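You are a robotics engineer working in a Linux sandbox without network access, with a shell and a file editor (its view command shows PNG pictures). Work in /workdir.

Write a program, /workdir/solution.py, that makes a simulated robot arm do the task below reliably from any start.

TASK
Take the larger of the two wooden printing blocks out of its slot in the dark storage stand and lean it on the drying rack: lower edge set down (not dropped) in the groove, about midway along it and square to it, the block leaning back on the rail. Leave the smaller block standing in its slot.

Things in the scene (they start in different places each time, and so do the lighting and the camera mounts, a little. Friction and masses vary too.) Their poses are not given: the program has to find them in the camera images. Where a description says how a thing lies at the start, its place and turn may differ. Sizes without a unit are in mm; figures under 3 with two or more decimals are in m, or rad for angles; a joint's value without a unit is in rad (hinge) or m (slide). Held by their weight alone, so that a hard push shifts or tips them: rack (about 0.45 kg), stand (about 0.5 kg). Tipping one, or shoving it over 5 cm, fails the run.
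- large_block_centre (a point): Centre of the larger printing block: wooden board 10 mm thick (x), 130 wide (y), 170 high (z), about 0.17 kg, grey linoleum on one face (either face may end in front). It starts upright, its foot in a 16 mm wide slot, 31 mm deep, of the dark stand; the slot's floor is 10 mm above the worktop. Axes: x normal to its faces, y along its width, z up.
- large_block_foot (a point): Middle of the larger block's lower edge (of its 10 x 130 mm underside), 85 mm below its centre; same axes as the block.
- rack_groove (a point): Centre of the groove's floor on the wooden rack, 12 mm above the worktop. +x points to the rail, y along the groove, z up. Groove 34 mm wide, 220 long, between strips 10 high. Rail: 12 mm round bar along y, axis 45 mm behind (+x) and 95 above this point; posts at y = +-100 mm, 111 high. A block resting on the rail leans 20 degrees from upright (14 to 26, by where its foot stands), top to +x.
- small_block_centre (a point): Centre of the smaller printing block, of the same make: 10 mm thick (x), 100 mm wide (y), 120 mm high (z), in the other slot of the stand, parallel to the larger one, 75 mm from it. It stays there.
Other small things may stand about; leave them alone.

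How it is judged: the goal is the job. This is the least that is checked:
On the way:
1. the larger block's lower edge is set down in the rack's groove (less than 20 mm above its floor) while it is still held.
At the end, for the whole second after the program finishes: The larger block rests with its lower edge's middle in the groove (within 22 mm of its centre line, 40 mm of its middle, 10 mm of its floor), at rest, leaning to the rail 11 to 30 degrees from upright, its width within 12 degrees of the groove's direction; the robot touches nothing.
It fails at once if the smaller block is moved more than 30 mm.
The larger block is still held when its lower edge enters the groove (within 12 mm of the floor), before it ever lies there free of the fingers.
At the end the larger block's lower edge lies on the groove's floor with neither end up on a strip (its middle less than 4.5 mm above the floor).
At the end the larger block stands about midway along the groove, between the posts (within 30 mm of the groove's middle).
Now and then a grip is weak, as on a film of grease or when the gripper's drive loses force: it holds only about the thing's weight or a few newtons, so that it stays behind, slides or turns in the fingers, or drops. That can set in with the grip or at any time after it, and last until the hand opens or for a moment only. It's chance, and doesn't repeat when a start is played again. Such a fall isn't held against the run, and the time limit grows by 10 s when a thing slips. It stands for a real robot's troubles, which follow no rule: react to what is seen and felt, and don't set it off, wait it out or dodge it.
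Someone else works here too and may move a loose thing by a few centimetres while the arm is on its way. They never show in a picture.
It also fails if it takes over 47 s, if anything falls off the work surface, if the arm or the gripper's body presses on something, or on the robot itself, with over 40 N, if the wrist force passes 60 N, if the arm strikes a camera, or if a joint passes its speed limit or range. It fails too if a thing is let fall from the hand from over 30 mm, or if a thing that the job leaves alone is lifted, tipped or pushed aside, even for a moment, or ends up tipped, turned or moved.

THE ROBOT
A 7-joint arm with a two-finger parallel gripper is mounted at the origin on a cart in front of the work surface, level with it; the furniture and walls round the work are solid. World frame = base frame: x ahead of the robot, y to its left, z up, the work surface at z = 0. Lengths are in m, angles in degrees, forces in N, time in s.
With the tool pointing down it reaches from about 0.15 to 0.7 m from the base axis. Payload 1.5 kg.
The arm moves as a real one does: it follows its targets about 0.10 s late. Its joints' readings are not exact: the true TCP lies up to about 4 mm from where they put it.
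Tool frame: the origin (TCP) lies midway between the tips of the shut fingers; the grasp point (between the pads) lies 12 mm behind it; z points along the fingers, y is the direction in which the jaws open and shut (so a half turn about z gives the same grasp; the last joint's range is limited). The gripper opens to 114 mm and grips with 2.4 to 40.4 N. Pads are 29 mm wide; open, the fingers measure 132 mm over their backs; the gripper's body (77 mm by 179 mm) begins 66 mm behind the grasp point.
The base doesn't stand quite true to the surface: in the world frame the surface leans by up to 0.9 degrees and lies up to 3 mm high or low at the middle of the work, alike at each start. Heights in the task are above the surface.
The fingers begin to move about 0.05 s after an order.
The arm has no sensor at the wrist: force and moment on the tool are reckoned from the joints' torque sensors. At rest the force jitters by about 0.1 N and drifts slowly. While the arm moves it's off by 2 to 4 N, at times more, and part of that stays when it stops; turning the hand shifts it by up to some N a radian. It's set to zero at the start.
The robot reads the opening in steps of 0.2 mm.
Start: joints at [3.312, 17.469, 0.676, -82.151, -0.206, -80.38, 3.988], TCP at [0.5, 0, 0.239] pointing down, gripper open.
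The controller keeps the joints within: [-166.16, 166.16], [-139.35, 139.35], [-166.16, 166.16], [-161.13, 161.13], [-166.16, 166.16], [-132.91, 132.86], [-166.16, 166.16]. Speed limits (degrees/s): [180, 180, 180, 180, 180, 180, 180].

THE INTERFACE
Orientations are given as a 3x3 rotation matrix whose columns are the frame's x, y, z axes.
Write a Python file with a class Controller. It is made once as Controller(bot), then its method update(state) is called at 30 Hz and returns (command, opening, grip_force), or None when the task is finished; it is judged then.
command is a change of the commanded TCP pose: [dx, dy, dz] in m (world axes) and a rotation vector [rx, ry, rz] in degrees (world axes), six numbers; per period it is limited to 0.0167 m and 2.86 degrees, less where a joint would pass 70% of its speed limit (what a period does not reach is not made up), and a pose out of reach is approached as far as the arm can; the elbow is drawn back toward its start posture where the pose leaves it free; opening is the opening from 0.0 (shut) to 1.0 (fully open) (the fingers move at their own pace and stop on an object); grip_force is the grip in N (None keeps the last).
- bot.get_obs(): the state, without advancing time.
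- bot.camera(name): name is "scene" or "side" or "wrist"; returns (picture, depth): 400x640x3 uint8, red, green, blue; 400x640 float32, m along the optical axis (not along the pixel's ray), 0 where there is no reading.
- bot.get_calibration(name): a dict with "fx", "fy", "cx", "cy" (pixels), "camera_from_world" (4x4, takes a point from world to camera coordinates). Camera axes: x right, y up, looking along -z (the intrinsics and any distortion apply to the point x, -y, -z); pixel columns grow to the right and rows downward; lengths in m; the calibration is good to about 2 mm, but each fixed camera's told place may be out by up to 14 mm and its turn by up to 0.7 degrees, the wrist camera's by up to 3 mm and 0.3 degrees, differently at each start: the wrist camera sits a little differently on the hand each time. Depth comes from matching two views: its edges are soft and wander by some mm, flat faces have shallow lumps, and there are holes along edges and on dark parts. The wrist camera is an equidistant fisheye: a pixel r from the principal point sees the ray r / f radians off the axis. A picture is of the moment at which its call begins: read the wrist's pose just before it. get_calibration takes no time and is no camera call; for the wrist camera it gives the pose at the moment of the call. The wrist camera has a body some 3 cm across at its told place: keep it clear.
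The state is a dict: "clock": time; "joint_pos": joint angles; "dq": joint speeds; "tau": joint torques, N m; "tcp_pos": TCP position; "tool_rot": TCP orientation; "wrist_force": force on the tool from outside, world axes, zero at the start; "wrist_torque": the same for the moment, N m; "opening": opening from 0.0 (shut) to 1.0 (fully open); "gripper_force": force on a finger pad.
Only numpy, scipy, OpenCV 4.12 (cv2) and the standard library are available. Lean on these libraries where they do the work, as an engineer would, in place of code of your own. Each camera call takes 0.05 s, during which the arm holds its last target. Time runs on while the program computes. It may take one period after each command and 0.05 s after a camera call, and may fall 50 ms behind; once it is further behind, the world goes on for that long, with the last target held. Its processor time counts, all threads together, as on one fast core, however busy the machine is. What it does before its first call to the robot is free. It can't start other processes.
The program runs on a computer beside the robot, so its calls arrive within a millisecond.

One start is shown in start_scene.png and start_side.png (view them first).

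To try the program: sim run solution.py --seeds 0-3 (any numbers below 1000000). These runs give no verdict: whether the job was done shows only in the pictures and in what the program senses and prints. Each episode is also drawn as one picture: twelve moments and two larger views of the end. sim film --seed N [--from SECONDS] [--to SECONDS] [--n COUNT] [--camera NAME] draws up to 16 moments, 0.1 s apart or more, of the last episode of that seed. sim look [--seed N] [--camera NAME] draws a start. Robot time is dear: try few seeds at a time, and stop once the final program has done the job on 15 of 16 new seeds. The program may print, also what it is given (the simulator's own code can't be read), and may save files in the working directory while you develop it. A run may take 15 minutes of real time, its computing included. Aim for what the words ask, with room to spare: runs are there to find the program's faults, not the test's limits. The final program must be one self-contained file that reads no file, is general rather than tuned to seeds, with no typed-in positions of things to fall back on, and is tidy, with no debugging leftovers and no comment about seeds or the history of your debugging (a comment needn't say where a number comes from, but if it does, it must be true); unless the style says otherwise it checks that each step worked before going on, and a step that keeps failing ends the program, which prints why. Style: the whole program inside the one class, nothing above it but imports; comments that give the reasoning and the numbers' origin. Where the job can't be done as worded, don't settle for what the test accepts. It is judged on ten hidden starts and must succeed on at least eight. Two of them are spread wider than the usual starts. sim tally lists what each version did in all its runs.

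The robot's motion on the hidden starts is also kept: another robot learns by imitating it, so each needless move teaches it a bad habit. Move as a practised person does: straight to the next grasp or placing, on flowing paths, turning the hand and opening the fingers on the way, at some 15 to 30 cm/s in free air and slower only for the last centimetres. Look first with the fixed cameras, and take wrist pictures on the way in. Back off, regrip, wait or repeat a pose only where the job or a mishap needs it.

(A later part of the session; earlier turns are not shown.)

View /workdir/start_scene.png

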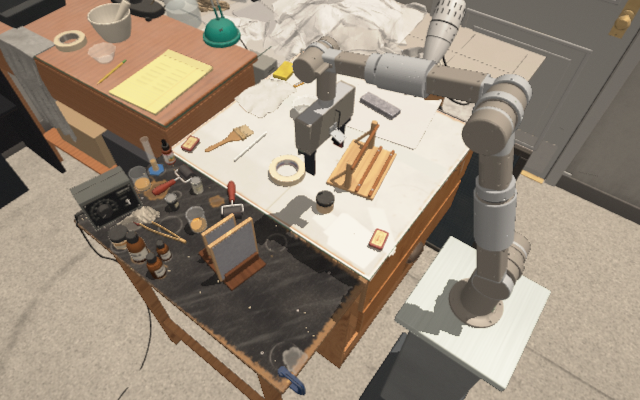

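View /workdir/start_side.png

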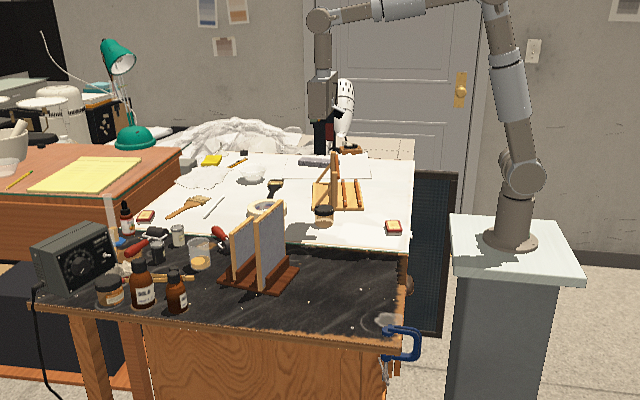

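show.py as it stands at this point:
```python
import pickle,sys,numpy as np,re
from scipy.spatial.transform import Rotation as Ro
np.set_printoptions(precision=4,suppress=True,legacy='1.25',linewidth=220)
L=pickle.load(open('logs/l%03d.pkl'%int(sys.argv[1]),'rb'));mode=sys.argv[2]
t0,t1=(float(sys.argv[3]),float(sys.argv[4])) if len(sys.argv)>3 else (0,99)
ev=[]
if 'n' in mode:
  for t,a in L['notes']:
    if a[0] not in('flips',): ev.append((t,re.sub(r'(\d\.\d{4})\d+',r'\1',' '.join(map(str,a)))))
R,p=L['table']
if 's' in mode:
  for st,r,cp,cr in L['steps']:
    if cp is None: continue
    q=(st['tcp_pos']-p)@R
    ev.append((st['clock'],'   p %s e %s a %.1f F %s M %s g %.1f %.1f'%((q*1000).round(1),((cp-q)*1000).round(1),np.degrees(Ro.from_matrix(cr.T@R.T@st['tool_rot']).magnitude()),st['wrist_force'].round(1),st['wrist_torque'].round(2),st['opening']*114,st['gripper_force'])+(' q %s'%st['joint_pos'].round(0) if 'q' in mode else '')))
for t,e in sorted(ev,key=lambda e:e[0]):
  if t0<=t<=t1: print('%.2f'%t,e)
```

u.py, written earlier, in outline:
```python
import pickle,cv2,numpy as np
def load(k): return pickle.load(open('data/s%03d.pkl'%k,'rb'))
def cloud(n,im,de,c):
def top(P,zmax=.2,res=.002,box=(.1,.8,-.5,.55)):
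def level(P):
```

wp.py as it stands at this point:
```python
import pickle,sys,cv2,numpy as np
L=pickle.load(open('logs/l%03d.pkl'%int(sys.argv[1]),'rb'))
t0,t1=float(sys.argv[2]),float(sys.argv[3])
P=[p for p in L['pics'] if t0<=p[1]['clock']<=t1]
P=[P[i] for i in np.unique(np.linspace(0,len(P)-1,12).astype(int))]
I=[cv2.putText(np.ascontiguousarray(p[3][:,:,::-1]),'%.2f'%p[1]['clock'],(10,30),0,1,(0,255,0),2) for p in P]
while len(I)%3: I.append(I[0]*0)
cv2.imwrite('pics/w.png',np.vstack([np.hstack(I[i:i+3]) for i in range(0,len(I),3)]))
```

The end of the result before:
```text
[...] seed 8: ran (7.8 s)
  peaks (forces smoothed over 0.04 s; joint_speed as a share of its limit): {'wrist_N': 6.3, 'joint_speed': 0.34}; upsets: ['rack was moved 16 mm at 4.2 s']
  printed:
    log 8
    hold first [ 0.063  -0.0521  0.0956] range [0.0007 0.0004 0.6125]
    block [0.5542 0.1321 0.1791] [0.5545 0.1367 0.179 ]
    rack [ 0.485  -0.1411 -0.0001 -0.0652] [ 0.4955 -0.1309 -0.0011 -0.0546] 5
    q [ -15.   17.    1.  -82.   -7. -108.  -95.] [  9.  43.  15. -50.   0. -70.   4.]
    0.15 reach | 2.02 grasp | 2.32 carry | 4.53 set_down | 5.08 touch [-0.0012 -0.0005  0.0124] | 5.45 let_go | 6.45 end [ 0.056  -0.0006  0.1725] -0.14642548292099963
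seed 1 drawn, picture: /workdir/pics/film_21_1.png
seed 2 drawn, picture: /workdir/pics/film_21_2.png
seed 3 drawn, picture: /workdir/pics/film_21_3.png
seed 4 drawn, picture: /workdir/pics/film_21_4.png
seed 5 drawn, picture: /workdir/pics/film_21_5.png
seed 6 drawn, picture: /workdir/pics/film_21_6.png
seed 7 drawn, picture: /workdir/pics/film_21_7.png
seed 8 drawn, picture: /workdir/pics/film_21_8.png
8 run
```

```bash
cd /workdir; python3 show.py 4 n 2 8 | grep -v drift| cut -c1-170; python3 show.py 4 sq 4.2 6.2 | cut -c1-190;  python3 show.py 4 n | grep drift | awk 'NR%3==0' | cut -c1-100
cat > kin.py <<'E'
import pickle,numpy as np,glob
from scipy.optimize import least_squares
from scipy.spatial.transform import Rotation as R
S=[x[0] for f in glob.glob('logs/*.pkl') for x in pickle.load(open(f,'rb'))['steps'][::8]]
q=np.radians([s['joint_pos'] for s in S]);P=np.array([s['tcp_pos'] for s in S]);T=np.array([s['tool_rot'] for s in S])
import itertools
for sg in itertools.product((1,-1),repeat=2):
  Rs=[np.tile(np.eye(3),(len(q),1,1))]
  for i,ax in enumerate([(0,0,1),(0,1,0),(0,0,1),(0,sg[0],0),(0,0,1),(0,sg[1],0),(0,0,1)]):
    Rs.append(Rs[-1]@R.from_rotvec(q[:,i:i+1]*ax).as_matrix())
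  e=np.abs(Rs[-1][:,:,2]-T[:,:,2]).max()
  if e<.05:
    A=np.concatenate([Rs[k] for k in (0,3,4,7)]+[Rs[1][:,:,:2],Rs[6][:,:,:1]],2).reshape(-1,15);c=np.linalg.lstsq(A,P.ravel(),rcond=None)[0];print(sg,e,c.round(4),np.abs(A@c-P.ravel()).max())
E
python3 kin.py
```

```text
2.25 hold 0.0636 -0.0520 -0.2578 [-0.0005  0.      0.1179] 502
2.25 carry
2.47 hold 0.0641 -0.0496 -0.3840 [0.0003 0.     0.1203] 500
2.47 search 41.0
2.47 rack None 0 0
2.72 hold 0.0643 -0.0387 -0.3543 [0.0004 0.     0.1312] 430
2.72 search 52.0
2.72 rack None 0 0
2.97 hold 0.0643 -0.0385 -0.6434 [0.0013 0.     0.1315] 428
2.97 search 80.9999
2.97 rack None 0 0
3.22 hold 0.0642 -0.0386 -0.3634 [0.0003 0.     0.1313] 429
3.22 rack [ 0.5102 -0.1904 -0.0004 -0.2221] 0.7954 70
3.47 hold 0.0643 -0.0386 -0.3389 [0.0003 0.     0.1313] 430
3.47 rack [ 0.51   -0.1906 -0.0009 -0.2166] 0.8080 160
3.72 hold 0.0649 -0.0386 -0.4666 [0.0013 0.     0.1314] 429
3.72 rack [ 0.5101 -0.1917 -0.001  -0.2083] 0.7970 216
3.97 hold 0.0650 -0.0386 -0.2184 [0.0007 0.     0.1313] 432
3.97 rack [ 0.5099 -0.1918 -0.001  -0.2106] 0.8267 272
4.22 hold 0.0642 -0.0387 -0.2356 [-0.      0.      0.1313] 441
4.22 rack [ 0.5083 -0.1911 -0.001  -0.214 ] 0.8101 303
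4.47 hold 0.0643 -0.0385 -0.5568 [0.001  0.     0.1315] 440
4.47 rack [ 0.5247 -0.2    -0.0012 -0.2131] 0.8665 435
4.72 hold 0.0651 -0.0386 -0.2543 [0.0009 0.     0.1313] 439
4.72 rack [ 0.5245 -0.1998 -0.0011 -0.2143] 0.8916 436
4.97 hold 0.0650 -0.0384 -0.6712 [0.0021 0.     0.1315] 439
4.97 rack [ 0.5245 -0.2001 -0.0012 -0.2184] 0.8857 434
5.12 set_down
5.62 touch [-0.0001 -0.0017  0.0127]
5.98 let_go
6.98 block [ 0.5782 -0.2136  0.1722] [-12.1205  20.    ] 0.1222 0.0087 22.9348
6.98 end [ 0.0554 -0.0015  0.1734] 0.3923
4.22    p [ 548.6 -180.2  223.4] e [ -2.8 -11.7 -36.3] a 0.2 F [-0.5  1.5 -0.5] M [-0.26 -0.25  0.25] g 9.8 30.0 q [ -19.   40.   10.  -51.   -6. -105.  -89.]
4.30    p [ 547.6 -189.8  204.1] e [ -2.3  -3.9 -22.9] a 0.1 F [ 1.7  0.  -3.3] M [-0.29 -0.47  0.2 ] g 9.8 30.0 q [ -20.   41.   10.  -53.   -6. -103.  -90.]
4.33    p [ 546.6 -191.8  198.4] e [ -1.7  -3.2 -22.4] a 0.1 F [ 2.   1.6 -1. ] M [-0.08 -0.21  0.2 ] g 9.8 30.0 q [ -20.   41.   10.  -53.   -6. -102.  -91.]
4.37    p [ 546.1 -193.9  192.1] e [ -1.5  -2.2 -21. ] a 0.1 F [0.6 1.8 0.4] M [-0.08 -0.3   0.15] g 9.8 30.0 q [ -20.   41.    9.  -54.   -6. -101.  -91.]
4.40    p [ 546.2 -195.9  185.2] e [ -1.8  -1.  -18.4] a 0.1 F [ 3.2  2.2 -0.6] M [-0.24 -0.48  0.3 ] g 9.8 30.0 q [ -20.   41.    9.  -55.   -6. -100.  -91.]
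4.43    p [ 545.7 -197.2  178.9] e [ -1.6  -0.5 -19.2] a 0.1 F [ 0.   3.  -1.4] M [-0.14 -0.5   0.23] g 9.8 30.0 q [-21.  41.   9. -56.  -6. -99. -91.]
4.47    p [ 544.8 -198.4  173.4] e [ -0.   -0.2 -17.6] a 0.2 F [-0.   2.  -1.7] M [-0.14 -0.24  0.18] g 9.8 30.0 q [-21.  41.   9. -56.  -6. -99. -91.]
4.55    p [ 544.3 -199.8  161.3] e [ 1.   0.4 -6.7] a 0.3 F [ 0.2  1.4 -1.1] M [-0.18 -0.62  0.12] g 9.8 30.0 q [-21.  42.   9. -58.  -6. -97. -91.]
4.58    p [ 543.8 -199.9  158.7] e [ 2.4 -0.4 -4.3] a 0.3 F [-0.4  2.9 -0.2] M [-0.13 -0.41  0.2 ] g 9.8 30.0 q [-21.  42.   9. -58.  -6. -97. -91.]
4.62    p [ 544.  -200.1  156.5] e [ 3.3 -1.1 -1.2] a 0.3 F [-0.   2.2 -1.1] M [-0.11 -0.29  0.18] g 9.8 30.0 q [-21.  42.   9. -58.  -6. -97. -91.]
4.65    p [ 545.  -200.4  154.7] e [ 3.8 -1.8  2.6] a 0.2 F [ 0.5  0.8 -1.2] M [-0.09 -0.44  0.07] g 9.8 30.0 q [-21.  42.   8. -58.  -6. -96. -91.]
4.68    p [ 545.3 -200.7  153.4] e [ 7.3 -3.4 10.6] a 0.2 F [ 0.2  0.4 -1.4] M [-0.16 -0.52  0.06] g 9.8 30.0 q [-21.  42.   8. -58.  -6. -96. -91.]
4.72    p [ 545.3 -200.4  153.2] e [10.6 -5.5 13.9] a 0.4 F [-0.6  1.3 -2.8] M [-0.09 -0.28  0.09] g 9.8 30.0 q [-20.  42.   8. -58.  -6. -97. -91.]
4.80    p [ 550.4 -202.5  158.3] e [ 7.2 -4.3  9.4] a 0.4 F [ 1.9  2.  -3.6] M [-0.05 -0.42  0.15] g 9.8 30.0 q [-20.  43.   9. -56.  -6. -98. -91.]
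4.83    p [ 551.3 -204.2  161.2] e [ 7.7 -3.4  6. ] a 0.5 F [-0.5  1.4 -2. ] M [-0.16 -0.16  0.19] g 9.8 30.0 q [-20.  43.   9. -55.  -6. -98. -91.]
4.87    p [ 552.8 -205.   163.6] e [ 7.1 -3.1  2.3] a 0.4 F [-0.8  2.  -1.6] M [-0.01 -0.05  0.14] g 9.8 30.0 q [-20.  43.   9. -54.  -6. -99. -91.]
4.90    p [ 555.6 -206.1  164.7] e [ 5.1 -2.3 -1.3] a 0.3 F [ 0.4  1.2 -1.8] M [-0.04 -0.28  0.09] g 9.8 30.0 q [-21.  44.   9. -53.  -6. -99. -91.]
4.93    p [ 557.8 -207.   165.1] e [ 2.4 -1.  -8.2] a 0.3 F [-0.3  1.3 -1.5] M [-0.12 -0.38  0.11] g 9.8 30.0 q [-21.  44.   9. -53.  -7. -99. -91.]
4.97    p [ 558.9 -207.5  164.6] e [  1.1  -0.8 -12.7] a 0.2 F [-0.5  1.4 -0.5] M [-0.06 -0.26  0.09] g 9.8 30.0 q [ -21.   44.    9.  -53.   -7. -100.  -91.]
5.05    p [ 561.  -208.1  159.2] e [-1.  -0.2 -9.3] a 0.3 F [-0.   1.7 -2.3] M [-0.06 -0.38  0.12] g 9.8 30.0 q [-21.  44.   9. -53.  -6. -99. -92.]
5.08    p [ 561.6 -208.4  157.2] e [-1.6 -0.  -8.9] a 0.3 F [ 0.8  1.4 -1.4] M [-0.13 -0.34  0.17] g 9.8 30.0 q [-21.  45.   9. -53.  -7. -99. -92.]
5.12    p [ 561.5 -208.2  154.7] e [-1.6 -0.2 -7.3] a 0.3 F [-0.4  1.7 -1.5] M [-0.04 -0.29  0.11] g 9.8 30.0 q [-21.  45.   9. -53.  -6. -98. -91.]
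5.15    p [ 561.4 -208.3  152. ] e [-1.6 -0.2 -5.4] a 0.3 F [ 0.2  1.3 -1.3] M [-0.05 -0.41  0.05] g 9.8 30.0 q [-21.  45.   9. -53.  -6. -98. -91.]
5.18    p [ 561.2 -208.6  149.7] e [-1.4  0.1 -3.9] a 0.2 F [ 0.4  1.5 -1.8] M [-0.1  -0.42  0.12] g 9.8 30.0 q [-21.  45.   9. -54.  -6. -98. -91.]
5.22    p [ 560.7 -209.   148.1] e [-0.9  0.4 -3.2] a 0.1 F [-0.8  1.  -1. ] M [-0.09 -0.45  0.05] g 9.8 30.0 q [-21.  45.   9. -54.  -6. -98. -91.]
5.25    p [ 560.2 -209.4  147. ] e [-0.4  0.9 -2.9] a 0.1 F [-1.   1.2 -1. ] M [-0.12 -0.36  0.09] g 9.8 30.0 q [-21.  45.   9. -54.  -7. -97. -91.]
5.28    p [ 560.2 -209.6  146. ] e [-0.4  1.1 -2.8] a 0.0 F [-0.7  1.6 -1. ] M [-0.09 -0.38  0.1 ] g 9.8 30.0 q [-21.  45.   9. -54.  -6. -97. -91.]
5.32    p [ 560.2 -209.8  145.2] e [-0.5  1.2 -2.8] a 0.0 F [-0.4  1.8 -1. ] M [-0.12 -0.4   0.12] g 9.8 30.0 q [-21.  45.   8. -54.  -6. -97. -91.]
5.35    p [ 560.  -209.9  144.4] e [-0.3  1.4 -2.8] a 0.0 F [-1.3  1.8 -0.3] M [-0.12 -0.45  0.1 ] g 9.8 30.0 q [-21.  45.   8. -54.  -6. -97. -91.]
5.38    p [ 559.9 -210.1  143.6] e [-0.2  1.5 -2.8] a 0.1 F [-1.5  2.1 -0.8] M [-0.09 -0.41  0.1 ] g 9.8 30.0 q [-21.  45.   8. -54.  -6. -97. -91.]
5.42    p [ 559.8 -210.3  142.7] e [-0.1  1.7 -2.8] a 0.1 F [-1.3  2.4  0.2] M [-0.15 -0.49  0.15] g 9.8 30.0 q [-21.  45.   8. -55.  -6. -97. -91.]
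5.45    p [ 559.7 -210.4  141.9] e [-0.   1.8 -2.8] a 0.1 F [-1.2  2.3 -0.7] M [-0.12 -0.42  0.15] g 9.8 30.0 q [-21.  45.   8. -55.  -6. -97. -91.]
5.48    p [ 559.7 -210.4  141. ] e [ 0.1  1.8 -2.8] a 0.1 F [-1.2  1.9 -0.5] M [-0.11 -0.43  0.1 ] g 9.8 30.0 q [-21.  45.   8. -55.  -6. -97. -91.]
5.52    p [ 559.7 -210.3  140.2] e [ 0.1  1.7 -2.8] a 0.1 F [-1.3  2.2 -0.6] M [-0.12 -0.42  0.13] g 9.8 30.0 q [-21.  45.   8. -55.  -6. -96. -91.]
5.55    p [ 559.7 -210.3  139.3] e [ 0.   1.7 -2.7] a 0.1 F [-1.2  1.7 -0.5] M [-0.11 -0.44  0.1 ] g 9.8 30.0 q [-21.  45.   8. -55.  -6. -96. -91.]
5.58    p [ 559.6 -210.2  138.4] e [ 0.1  1.6 -2.7] a 0.1 F [-1.5  2.2 -0.6] M [-0.1  -0.43  0.12] g 9.8 30.0 q [-21.  45.   8. -55.  -6. -96. -91.]
5.62    p [ 559.7 -210.3  138. ] e [ 0.8  1.  -1.8] a 0.4 F [-0.   1.6  3.4] M [ 0.04 -0.29  0.1 ] g 9.8 30.0 q [-20.  45.   8. -55.  -6. -96. -91.]
5.65    p [ 559.6 -210.2  138. ] e [ 1.7  0.4 -1.6] a 0.8 F [-0.8  2.1  3.5] M [ 0.03 -0.26  0.11] g 9.8 30.0 q [-20.  45.   8. -55.  -6. -96. -91.]
5.68    p [ 559.8 -210.2  137.9] e [ 2.4  0.  -1.4] a 1.1 F [-0.2  1.7  5.6] M [ 0.06 -0.25  0.08] g 9.8 30.0 q [-20.  45.   8. -55.  -6. -96. -91.]
5.72    p [ 560.2 -210.4  137.7] e [ 2.8 -0.2 -1.3] a 1.3 F [0.7 1.4 6.2] M [ 0.08 -0.28  0.06] g 9.8 30.0 q [-20.  45.   8. -55.  -6. -97. -91.]
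5.75    p [ 560.7 -210.6  137.6] e [ 3.  -0.2 -1.3] a 1.4 F [0.2 1.9 5.4] M [ 0.2  -0.32  0.01] g 9.8 30.0 q [-20.  46.   8. -54.  -6. -97. -91.]
5.78    p [ 561.4 -210.9  137.4] e [ 3.  -0.2 -1.2] a 1.3 F [0.6 2.6 6.3] M [ 0.22 -0.44  0.03] g 9.8 30.0 q [-20.  46.   8. -53.  -6. -98. -91.]
5.82    p [ 562.1 -211.1  137.2] e [ 2.8 -0.1 -1. ] a 1.2 F [0.3 2.2 5.9] M [ 0.25 -0.39 -0.05] g 9.8 30.0 q [-20.  47.   8. -52.  -6. -98. -91.]
5.85    p [ 562.9 -211.3  136.9] e [ 2.3 -0.  -0.9] a 1.0 F [0.7 2.4 5.9] M [ 0.27 -0.35 -0.02] g 9.8 30.0 q [-20.  47.   8. -52.  -7. -99. -91.]
5.88    p [ 563.6 -211.5  136.7] e [ 1.9  0.  -0.7] a 0.8 F [0.6 2.3 5.8] M [ 0.3  -0.32 -0.05] g 9.8 30.0 q [ -20.   47.    8.  -51.   -7. -100.  -91.]
5.92    p [ 564.2 -211.6  136.5] e [ 1.5  0.1 -0.5] a 0.6 F [-0.2  3.6  5.7] M [ 0.28 -0.32  0.02] g 9.8 30.0 q [ -20.   48.    8.  -51.   -7. -100.  -91.]
5.95    p [ 564.6 -211.7  136.4] e [ 1.2  0.2 -0.4] a 0.5 F [0.6 3.4 5.5] M [ 0.33 -0.3   0.01] g 9.8 30.0 q [ -20.   48.    8.  -50.   -7. -100.  -91.]
5.98    p [ 565.  -211.7  136.3] e [ 0.8  0.2 -0.3] a 0.3 F [0.4 3.1 5.6] M [ 0.36 -0.29 -0.03] g 9.8 30.0 q [ -20.   48.    9.  -50.   -7. -101.  -91.]
6.02    p [ 565.3 -211.8  136.2] e [ 0.5  0.3 -0.2] a 0.2 F [0.5 3.6 5.5] M [ 0.36 -0.27  0.01] g 9.8 30.0 q [ -20.   48.    9.  -49.   -7. -101.  -91.]
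6.05    p [ 565.5 -212.1  136. ] e [ 0.4  0.6 -0. ] a 0.1 F [-1.1  4.   1.4] M [ 0.05 -0.3   0.12] g 10.3 0.0 q [ -20.   49.    9.  -49.   -7. -101.  -91.]
6.08    p [ 565.  -213.1  135.1] e [0.8 1.6 0.8] a 0.2 F [-0.1  2.8  0.1] M [-0.14 -0.27  0.28] g 12.4 0.0 q [ -20.   49.    9.  -49.   -7. -101.  -91.]
6.12    p [ 564.3 -213.1  134.3] e [1.5 1.6 1.7] a 0.2 F [-0.4  3.3  0.1] M [-0.03 -0.26  0.2 ] g 15.2 0.0 q [ -20.   49.    9.  -49.   -7. -101.  -91.]
6.15    p [ 564.1 -213.6  133.9] e [1.7 2.  2. ] a 0.3 F [0.2 2.  0.2] M [-0.11 -0.25  0.22] g 18.6 0.0 q [ -20.   49.    9.  -49.   -7. -101.  -91.]
6.18    p [ 564.1 -213.6  133.9] e [1.7 2.1 2. ] a 0.3 F [0.3 2.9 0.2] M [-0.05 -0.25  0.21] g 22.1 0.0 q [ -20.   49.    9.  -49.   -7. -101.  -91.]
0.27 drift [-0.3244 -0.854   0.1148] [-0.0028 -0.0068 -0.3197]
0.37 drift [-2.0402 -5.6612  1.1505] [-0.1347  0.0524 -0.9553]
0.52 drift [-1.5493 -6.2282  2.5465] [-0.0927 -0.2094 -1.4144]
0.62 drift [-0.4544  0.7193  1.9791] [ 0.1602 -0.2303  0.2444]
0.77 drift [-2.3693 -2.4675  1.8125] [-0.0959  0.0449 -0.7779]
0.87 drift [-0.4288 -1.0286  1.4756] [ 0.0075 -0.1106  0.121 ]
1.02 drift [-2.4169 -1.3568  2.3136] [-0.0914  0.1311 -0.5938]
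1.12 drift [0.2142 0.4416 1.2418] [ 0.0622 -0.1643  0.4458]
1.27 drift [-2.2097 -2.0855  2.1381] [-0.151   0.1864 -0.4039]
1.37 drift [1.8489 0.4845 2.0729] [ 0.1251 -0.3072  0.6432]
1.52 drift [1.8088 0.8024 5.6264] [ 0.0978 -0.2931 -0.2586]
1.62 drift [2.814  2.0805 0.9879] [ 0.2227 -0.3807  0.6907]
1.77 drift [1.6396 1.7852 1.4989] [ 0.085  -0.1666  0.5833]
1.87 drift [ 1.9692  1.0927 -1.5106] [ 0.0313 -0.1526  0.5081]
2.02 drift [ 1.6515 -0.2895 -2.1647] [-0.0952 -0.0376  0.3207]
2.12 drift [ 1.2105 -0.3538 -2.2408] [-0.0814  0.0011  0.2195]
2.22 drift [ 0.4661 -0.4429 -2.3432] [-0.0863  0.0766  0.156 ]
2.37 drift [ 0.4219 -0.4807 -2.9743] [-0.0793  0.0167  0.0464]
2.47 drift [-0.6391 -0.9301 -6.3012] [-0.1602  0.3458  0.019 ]
2.62 drift [ -0.3596  -2.4371 -10.6277] [-0.1778  0.5925 -0.0426]
2.72 drift [-0.4558 -2.8873 -4.6342] [-0.1783  0.5227 -0.1632]
2.87 drift [-1.2211  3.4709 -5.9317] [0.033  0.3315 0.1095]
2.97 drift [-0.9178  4.3687  0.8783] [ 0.0432 -0.0363  0.2584]
3.12 drift [-1.7897  5.9208  2.5258] [-0.1157 -0.4332 -0.3045]
3.22 drift [1.1029 2.7281 3.7572] [ 0.0411 -0.4099  0.3481]
3.37 drift [ 0.327  -2.126   2.3298] [-0.7123 -0.2623 -0.7319]
3.47 drift [ 1.2243 -1.1178  1.1654] [0.1741 0.0486 0.0762]
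3.62 drift [1.1658 4.5794 1.2807] [0.2751 0.0511 0.2691]
3.72 drift [1.1307 1.7754 1.7162] [0.3105 0.0193 0.4102]
3.87 drift [ 0.7045 -1.5797  4.556 ] [-0.186  -0.1224 -0.4126]
3.97 drift [ 1.5366 -1.7717  2.8675] [ 0.1936 -0.2743 -0.0052]
4.12 drift [1.0009 0.2243 5.0356] [ 0.0741 -0.156   0.1201]
4.22 drift [ 0.2191 -4.0357  1.8047] [-0.0259 -0.1018 -0.0555]
4.37 drift [ 0.1753 -2.1477  3.4671] [ 0.0562 -0.0207  0.0176]
4.47 drift [-0.2193 -2.6348 -0.608 ] [0.0435 0.0423 0.0156]
4.62 drift [-0.8668 -1.1055 -0.2515] [ 0.149   0.1012 -0.013 ]
4.72 drift [-2.1073  0.7203 -3.5182] [0.139  0.3498 0.139 ]
4.87 drift [-2.4118  0.6348 -1.886 ] [-0.0722  0.3139  0.1295]
4.97 drift [ 0.2737 -0.104   0.2716] [-0.0982  0.0488  0.1084]
(-1, -1) 7.771561172376096e-16 [-9.000e-04  2.100e-03  2.002e-01 -3.900e-03 -4.120e-02  4.375e-01
  1.000e-04 -4.120e-02  3.727e-01 -1.000e-04 -8.000e-04  3.177e-01
  2.100e-03  4.750e-02 -1.900e-03] 0.005325152319894305
```

```bash
cd /workdir; cat > lag.py <<'E'
import pickle,numpy as np
from scipy.optimize import least_squares
np.set_printoptions(precision=3,suppress=True)
D=[]
for k in range(9):
    S=[s for s in pickle.load(open('logs/l%03d.pkl'%k,'rb'))['steps'] if s[1] is not None][1:]
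    t=np.array([s[0]['clock'] for s in S]);d=np.array([s[1][0][:3] for s in S]);p=np.array([s[0]['tcp_pos'] for s in S])
    print(k,np.unique(np.diff(t).round(3),return_counts=True))
    D.append((t,d,p))
def res(f):
    o=[]
    for t,d,p in D:
        age=t[:,None]-t[None];W=np.where(age>0,1-f(np.maximum(age,0)),0);e=p-W@d;o.append((e-e.mean(0)).ravel())
    return np.concatenate(o)
for n,f,x in (('lin',lambda x:lambda a:np.clip(1-a/x[0],0,1),[.2]),('dexp',lambda x:lambda a:np.minimum(1,np.exp(-(a-x[0])/x[1])),[.05,.07]),('dl',lambda x:lambda a:np.clip((x[1]-a)/(x[1]-x[0]),0,1),[.05,.2])):
    r=least_squares(lambda x:res(f(x)),x);print(n,r.x,r.fun.std()*1e3,abs(r.fun).max()*1e3)
E
python3 lag.py; python3 show.py 4 s 2.2 2.8 | cut -c1-150;python3 show.py 8 s 4.1 4.3 | cut -c1-150; sim tally
```

```text
0 (array([0.033, 0.083]), array([150,  17]))
1 (array([0.033, 0.083]), array([144,  17]))
2 (array([0.033, 0.083]), array([141,  16]))
3 (array([0.033, 0.083]), array([154,  19]))
4 (array([0.033, 0.083]), array([154,  19]))
5 (array([0.033, 0.083]), array([159,  20]))
6 (array([0.033, 0.083]), array([156,  19]))
7 (array([0.033, 0.083]), array([141,  17]))
8 (array([0.033, 0.083]), array([143,  17]))
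lin [0.248] 1.828811114418798 7.91142511474625
dexp [0.057 0.069] 1.9007629586790458 9.544155721294555
dl [0.018 0.233] 1.7955994474740389 7.5504500208372525
2.22    p [549.7 139.9 127.4] e [-0.5  0.4  2.4] a 0.2 F [0.3 1.4 1.1] M [-0.04 -0.05  0.09] g 10.5 0.4
2.25    p [550.1 139.8 127.5] e [-0.9  0.6  3.3] a 0.1 F [0.3 2.3 3.9] M [-0.03 -0.25  0.11] g 9.8 29.9
2.33    p [549.7 139.8 127.4] e [-0.4  0.5  5.4] a 0.1 F [-0.1  2.1  2.2] M [-0.09 -0.3   0.11] g 9.8 29.9
2.37    p [549.7 139.8 127.5] e [-0.4  0.5  8.5] a 0.1 F [0.5 2.  1.2] M [-0.08 -0.33  0.11] g 9.8 29.9
2.40    p [549.  139.7 127.5] e [ 0.2  0.5 12.7] a 0.2 F [ 1.5  1.9 -0.7] M [-0.09 -0.24  0.13] g 9.8 19.8
2.43    p [548.2 139.4 128.1] e [ 0.9  0.8 23. ] a 0.3 F [ 0.3  1.3 -2.8] M [-0.15 -0.34  0.11] g 10.0 14.7
2.47    p [548.6 139.2 129.9] e [ 0.6  0.9 35.4] a 0.4 F [ 1.6  1.6 -4.1] M [-0.07 -0.34  0.1 ] g 10.0 13.7
2.55    p [549.1 138.2 140.9] e [ 0.   1.7 32.3] a 0.4 F [ 0.7  2.  -3.1] M [-0.09 -0.22  0.15] g 10.0 13.4
2.58    p [548.9 137.9 145.7] e [ 0.2  1.9 35.3] a 0.5 F [ 0.8  1.6 -7.2] M [-0.13 -0.52  0.12] g 9.8 30.0
2.62    p [548.8 137.3 152.7] e [ 0.3  2.1 36. ] a 0.6 F [ 1.5  0.5 -4.5] M [-0.08 -0.45  0.05] g 9.8 30.0
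2.65    p [548.7 136.6 161.5] e [ 0.4  2.1 35.3] a 0.5 F [ 0.6  1.6 -3.1] M [-0.1  -0.2   0.13] g 9.8 30.0
2.68    p [548.7 136.  170.6] e [ 0.6  0.8 39.9] a 0.4 F [ 0.1  0.8 -1.1] M [-0.08 -0.15  0.06] g 9.8 30.0
2.72    p [548.6 135.7 179.6] e [ 0.9 -1.2 44.4] a 0.4 F [ 1.   0.4 -1.2] M [-0.08 -0.08  0.09] g 9.8 30.0
2.80    p [548.8 136.  202.1] e [ 1.1 -3.7 28.8] a 0.4 F [-0.3  1.1 -0.6] M [-0.04  0.04  0.09] g 9.8 30.0
4.12    p [ 525.6 -132.1  201.5] e [ -3.2  -5.7 -24.9] a 0.3 F [ 9.2  1.6 -5.9] M [ 0.02 -0.44  0.47] g 9.8 30.0
4.15    p [ 524.3 -134.7  196.3] e [ -2.4  -4.8 -25.4] a 0.3 F [ 8.6  2.3 -2. ] M [-0.   -0.16  0.5 ] g 9.8 30.0
4.18    p [ 523.7 -136.8  190. ] e [ -2.2  -4.  -24.4] a 0.3 F [ 8.1  3.4 -2.5] M [ 0.1 -0.2  0.4] g 9.8 30.0
4.22    p [ 523.5 -139.   182.9] e [ -2.4  -2.9 -22.2] a 0.3 F [ 8.4  3.7 -3. ] M [-0.06 -0.33  0.34] g 9.8 30.0
4.25    p [ 522.7 -140.7  176.1] e [ -2.1  -2.6 -23.5] a 0.3 F [ 9.3  3.  -3.9] M [ 0.02 -0.33  0.43] g 9.8 30.0
4.28    p [ 521.7 -142.1  170.1] e [ -0.6  -1.1 -23.1] a 0.2 F [ 9.9  3.9 -2.6] M [-0.01 -0.14  0.5 ] g 9.8 30.0
version 1, cap.py: 12 runs, on seeds 0-11; peak wrist force 0 N, highest fall 0 mm, largest shift of a thing to be left alone 0 mm
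version 2, dev.py: 1 runs, on seeds 0; peak wrist force 6 N, highest fall 0 mm, largest shift of a thing to be left alone 0 mm
version 3, dev.py: 8 runs, on seeds 1-8; peak wrist force 10 N, highest fall 0 mm, largest shift of a thing to be left alone 12 mm
The program as it stands hasn't run.
```

```bash
cd /workdir; cat > small.py <<'E'
import sys
from u import *
np.set_printoptions(precision=1,suppress=True,linewidth=200)
for k in map(int,sys.argv[1:]):
    L=pickle.load(open('logs/l%03d.pkl'%k,'rb'));R,p=L['table']
    b=[a for t,a in L['notes'] if a[0]=='block'][1];top=b[1];yaw=np.radians(b[2][0]);ax=np.array([[np.cos(yaw),-np.sin(yaw),0],[np.sin(yaw),np.cos(yaw),0],[0,0,1]])
    o=[]
    for n,st,c,im,de in L['pics']:
        if n!='wrist': continue
        Q=((cloud(n,im,de,c)[0]-p)@R+R.T@st['tool_rot']@L['shift']-[top[0],top[1],0])@ax
        m=(abs(abs(Q[:,0])-.075)<.035)&(abs(Q[:,1])<.04)&(abs(Q[:,2]-.129)<.004)
        if m.sum()>150: o.append('%.1f:%.0f'%(st['clock'],np.median(Q[m,0])*1e3))
    print(k,*o)
E
python3 small.py 0 1 2 3 4 5 6 7 8; python3 -c "
import cv2,numpy as np
I=[cv2.imread('pics/film_21_%d.png'%k)[675:,600:][150:400,150:450] for k in range(1,9)]
cv2.imwrite('pics/t.png',cv2.resize(np.vstack([np.hstack(I[:4]),np.hstack(I[4:])]),None,fx=1.6,fy=1.6))"
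```

View /workdir/pics/t.png

```text
0 0.1:76 0.1:76 0.4:76 0.6:75 0.9:75 1.1:74 1.4:74 1.6:75 1.9:74 2.3:74 2.5:74 2.8:74 3.0:74 3.3:75 3.5:75 3.8:76
1 0.1:76 0.1:76 0.4:76 0.6:76 0.9:75 1.1:75 1.4:73 1.6:73 1.9:72 2.3:72 2.5:72 2.8:72 3.0:73 3.3:75 3.5:76 3.8:77
2 0.1:-74 0.1:-74 0.4:-74 0.6:-74 0.9:-74 1.1:-74 1.4:-74 1.6:-74 2.1:-74 2.3:-74 2.6:-74 2.8:-74 3.1:-75 3.3:-75
3 0.1:-73 0.1:-73 0.4:-73 0.6:-73 0.9:-74 1.1:-75 1.4:-75 1.6:-75 1.9:-75 2.2:-75 2.5:-75 2.7:-75 3.0:-75 3.2:-74 3.5:-73
4 0.1:-73 0.1:-73 0.4:-73 0.6:-73 0.9:-73 1.1:-72 1.4:-72 1.6:-72 1.9:-72 2.2:-72 2.5:-72 2.7:-72 3.0:-71 3.2:-71 3.5:-72 3.7:-71
5 0.1:77 0.1:76 0.4:77 0.6:77 0.9:76 1.1:76 1.4:75 1.6:73 1.9:72 2.1:71 2.6:71 2.8:70 3.1:70 3.3:68 3.6:68 3.8:68 4.1:69
6 0.1:-74 0.1:-73 0.4:-73 0.6:-74 0.9:-73 1.1:-73 1.4:-73 1.6:-73 1.9:-73 2.4:-73 2.6:-73 2.9:-73 3.1:-73 3.4:-73 3.6:-72 3.9:-72
7 0.1:74 0.1:74 0.4:74 0.6:74 0.9:73 1.1:73 1.4:73 1.6:72 1.9:72 2.2:73 2.4:60 2.7:64 2.9:59 3.2:59
8 0.1:73 0.1:73 0.4:73 0.6:73 0.9:73 1.1:74 1.4:74 1.6:73 1.9:73 2.3:73 2.5:73 2.8:73 3.0:74 3.3:75 3.5:75 3.8:75
```

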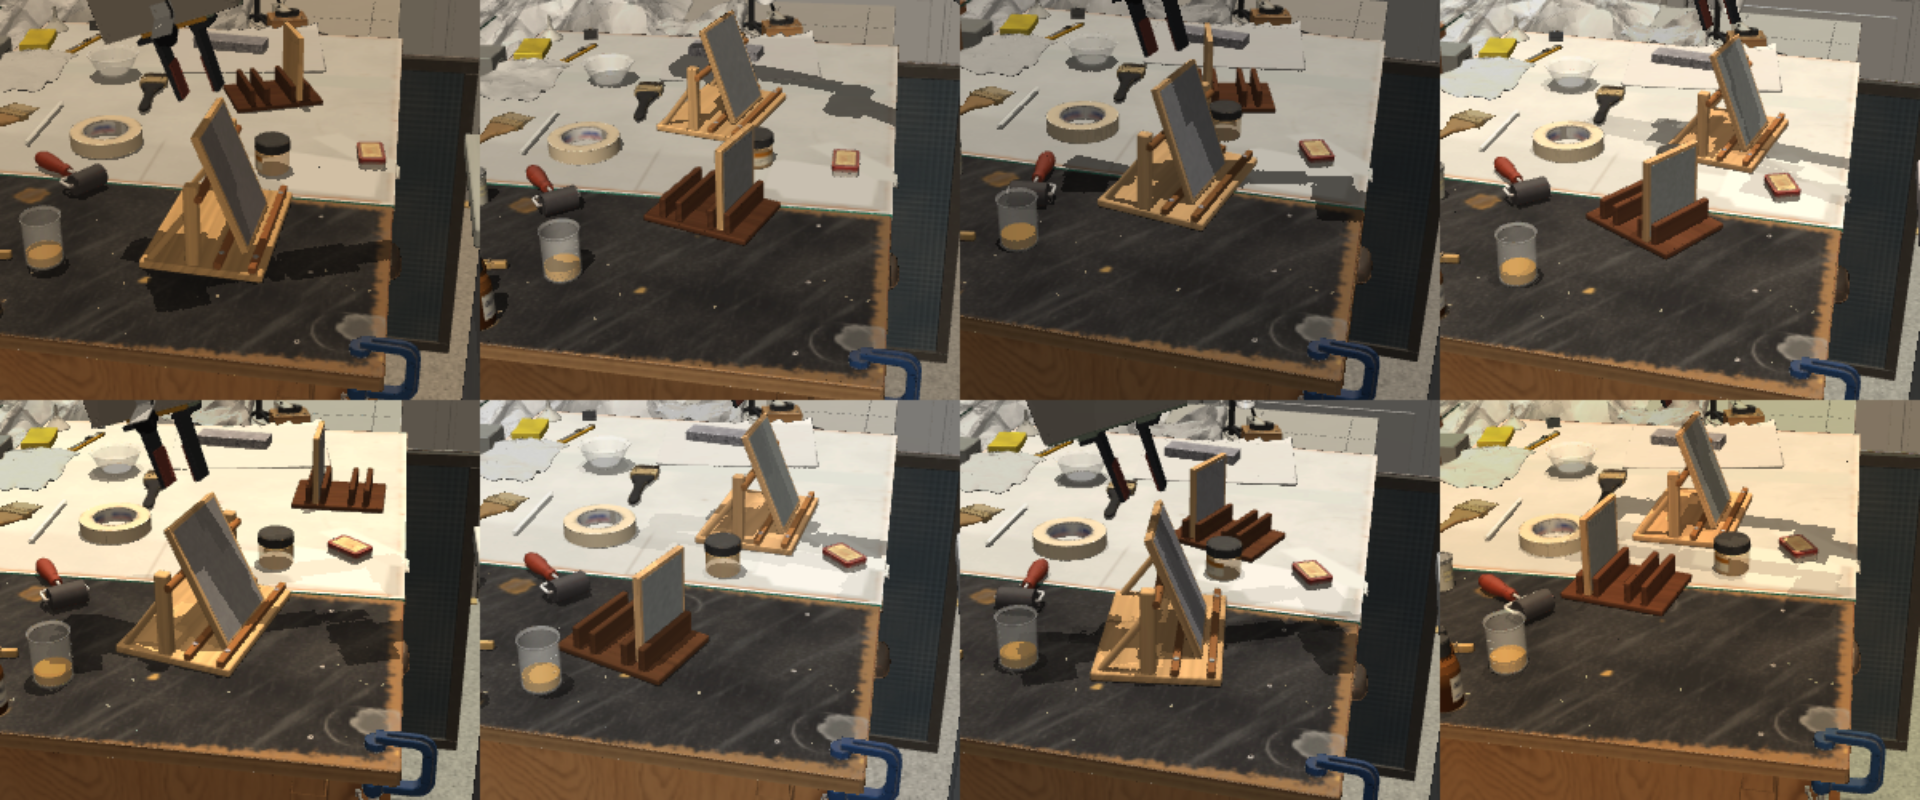

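```bash
cd /workdir; python3 show.py 7 n 0 2.5 | grep -v drift | cut -c1-150; for k in 1 2 3 4 5 6 8; do python3 show.py $k n 0 2.5 | grep block | tail -5; echo; done; python3 wp.py 7 0.1 2.5
```

View /workdir/pics/w.png

```text
0.15 search 1562.0
0.15 guess (array([ 0.4702, -0.1053,  0.18  ]), -0.3583, 0.0) 393
0.15 block [ 0.4742 -0.1113  0.1798] [-21.7932   3.5   ] 0.0622 0.0085 142.4900
0.15 reach
0.87 block [ 0.4714 -0.1103  0.1799] [-19.2014   3.5   ] 0.0752 0.0080 45.1360
1.12 block [ 0.4706 -0.1116  0.1798] [-18.7003   3.5   ] 0.1202 0.0090 6.7106
1.37 block [ 0.4702 -0.1127  0.1799] [-19.0777   3.5   ] 0.1234 0.0077 22.0528
1.62 block [ 0.4694 -0.1124  0.1799] [-19.1646   3.5   ] 0.0975 0.0075 12.4325
1.87 block [ 0.4693 -0.1124  0.1799] [-18.9781   3.5   ] 0.0809 0.0080 13.9052
1.87 grasp
2.22 hold 0.0657 -0.0524 -0.0474 [0.0009 0.     0.1176] 504
2.22 carry
2.43 hold 0.0652 -0.0523 -0.2098 [0.0009 0.     0.1177] 493
2.43 search 40.0
2.43 rack None 0 0
0.87 block [ 0.494  -0.23    0.1809] [16.2434  1.    ] 0.1219 0.0096 601.1780
1.12 block [ 0.4945 -0.231   0.1813] [15.9798  0.5   ] 0.1219 0.0078 492.5740
1.37 block [ 0.4945 -0.2313  0.1817] [16.3084  0.5   ] 0.1211 0.0082 214.0666
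1.62 block [ 0.4945 -0.2324  0.1819] [16.5028  0.5   ] 0.1230 0.0079 19.7304
1.87 block [ 0.4942 -0.233   0.1823] [16.5894  0.5   ] 0.0917 0.0082 22.0571

0.62 block [0.5641 0.1588 0.1796] [-29.4714   1.    ] 0.1227 0.0082 340.5181
0.87 block [0.5642 0.1592 0.1796] [-29.3599   1.    ] 0.1204 0.0077 45.9080
1.12 block [0.5648 0.1604 0.1795] [-29.4053   1.    ] 0.1219 0.0072 14.9826
1.37 block [0.5653 0.1619 0.1794] [-29.5678   1.    ] 0.1198 0.0081 22.1277
1.62 block [0.5649 0.1622 0.1794] [-29.3724   1.    ] 0.0833 0.0088 26.2586

0.87 block [ 0.5324 -0.2453  0.179 ] [24.8504  0.5   ] 0.1191 0.0090 550.4166
1.12 block [ 0.533  -0.2476  0.1792] [24.0995  0.5   ] 0.1196 0.0082 398.4097
1.37 block [ 0.533  -0.2477  0.1792] [24.7348  0.5   ] 0.1206 0.0079 11.6063
1.62 block [ 0.5328 -0.2489  0.1791] [24.555  0.5  ] 0.1119 0.0082 17.0254
1.87 block [ 0.533  -0.249   0.1791] [24.3352  0.5   ] 0.0849 0.0078 18.3594

0.87 block [0.5492 0.1395 0.1796] [-16.1874   1.    ] 0.1202 0.0081 44.1508
1.12 block [0.5495 0.1393 0.1796] [-16.1201   1.    ] 0.1207 0.0079 11.7304
1.37 block [0.5494 0.1397 0.1795] [-16.0002   1.    ] 0.1218 0.0068 16.3647
1.62 block [0.5494 0.1401 0.1794] [-16.2019   1.    ] 0.1122 0.0079 30.5462
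1.87 block [0.5491 0.1402 0.1794] [-16.0976   1.    ] 0.0861 0.0086 32.5354

1.12 block [ 0.35   -0.2462  0.1814] [-0.3787  1.    ] 0.1201 0.0088 615.3130
1.37 block [ 0.3501 -0.2467  0.1818] [-0.4677  1.    ] 0.1215 0.0085 562.0364
1.62 block [ 0.3494 -0.2474  0.182 ] [-0.2741  1.    ] 0.1246 0.0086 356.6318
1.87 block [ 0.3487 -0.2499  0.1825] [-0.4154  1.    ] 0.1211 0.0085 19.4414
2.12 block [ 0.3485 -0.2499  0.1829] [-0.4199  1.    ] 0.0864 0.0082 22.3804

0.87 block [0.609  0.2789 0.1791] [-18.3607   0.5   ] 0.1141 0.0078 8.4374
1.12 block [0.6104 0.2835 0.1789] [-18.0942   0.5   ] 0.1216 0.0071 13.2825
1.37 block [0.6107 0.2848 0.1786] [-18.3655   0.5   ] 0.1214 0.0074 17.5169
1.62 block [0.6107 0.2863 0.1785] [-17.9646   0.5   ] 0.1191 0.0081 27.7240
1.87 block [0.6106 0.2863 0.1784] [-18.2536   0.5   ] 0.0947 0.0088 24.5934

0.87 block [0.5551 0.1343 0.1792] [-9.7227  0.5   ] 0.1215 0.0081 7.9793
1.12 block [0.5551 0.1348 0.1793] [-10.0351   0.5   ] 0.1211 0.0079 7.5094
1.37 block [0.555  0.1353 0.1793] [-10.031   0.5  ] 0.1206 0.0075 17.1556
1.62 block [0.5552 0.1366 0.1791] [-9.9829  0.5   ] 0.1219 0.0077 22.0183
1.87 block [0.5545 0.1367 0.179 ] [-10.2456   0.5   ] 0.0912 0.0079 15.5867
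```

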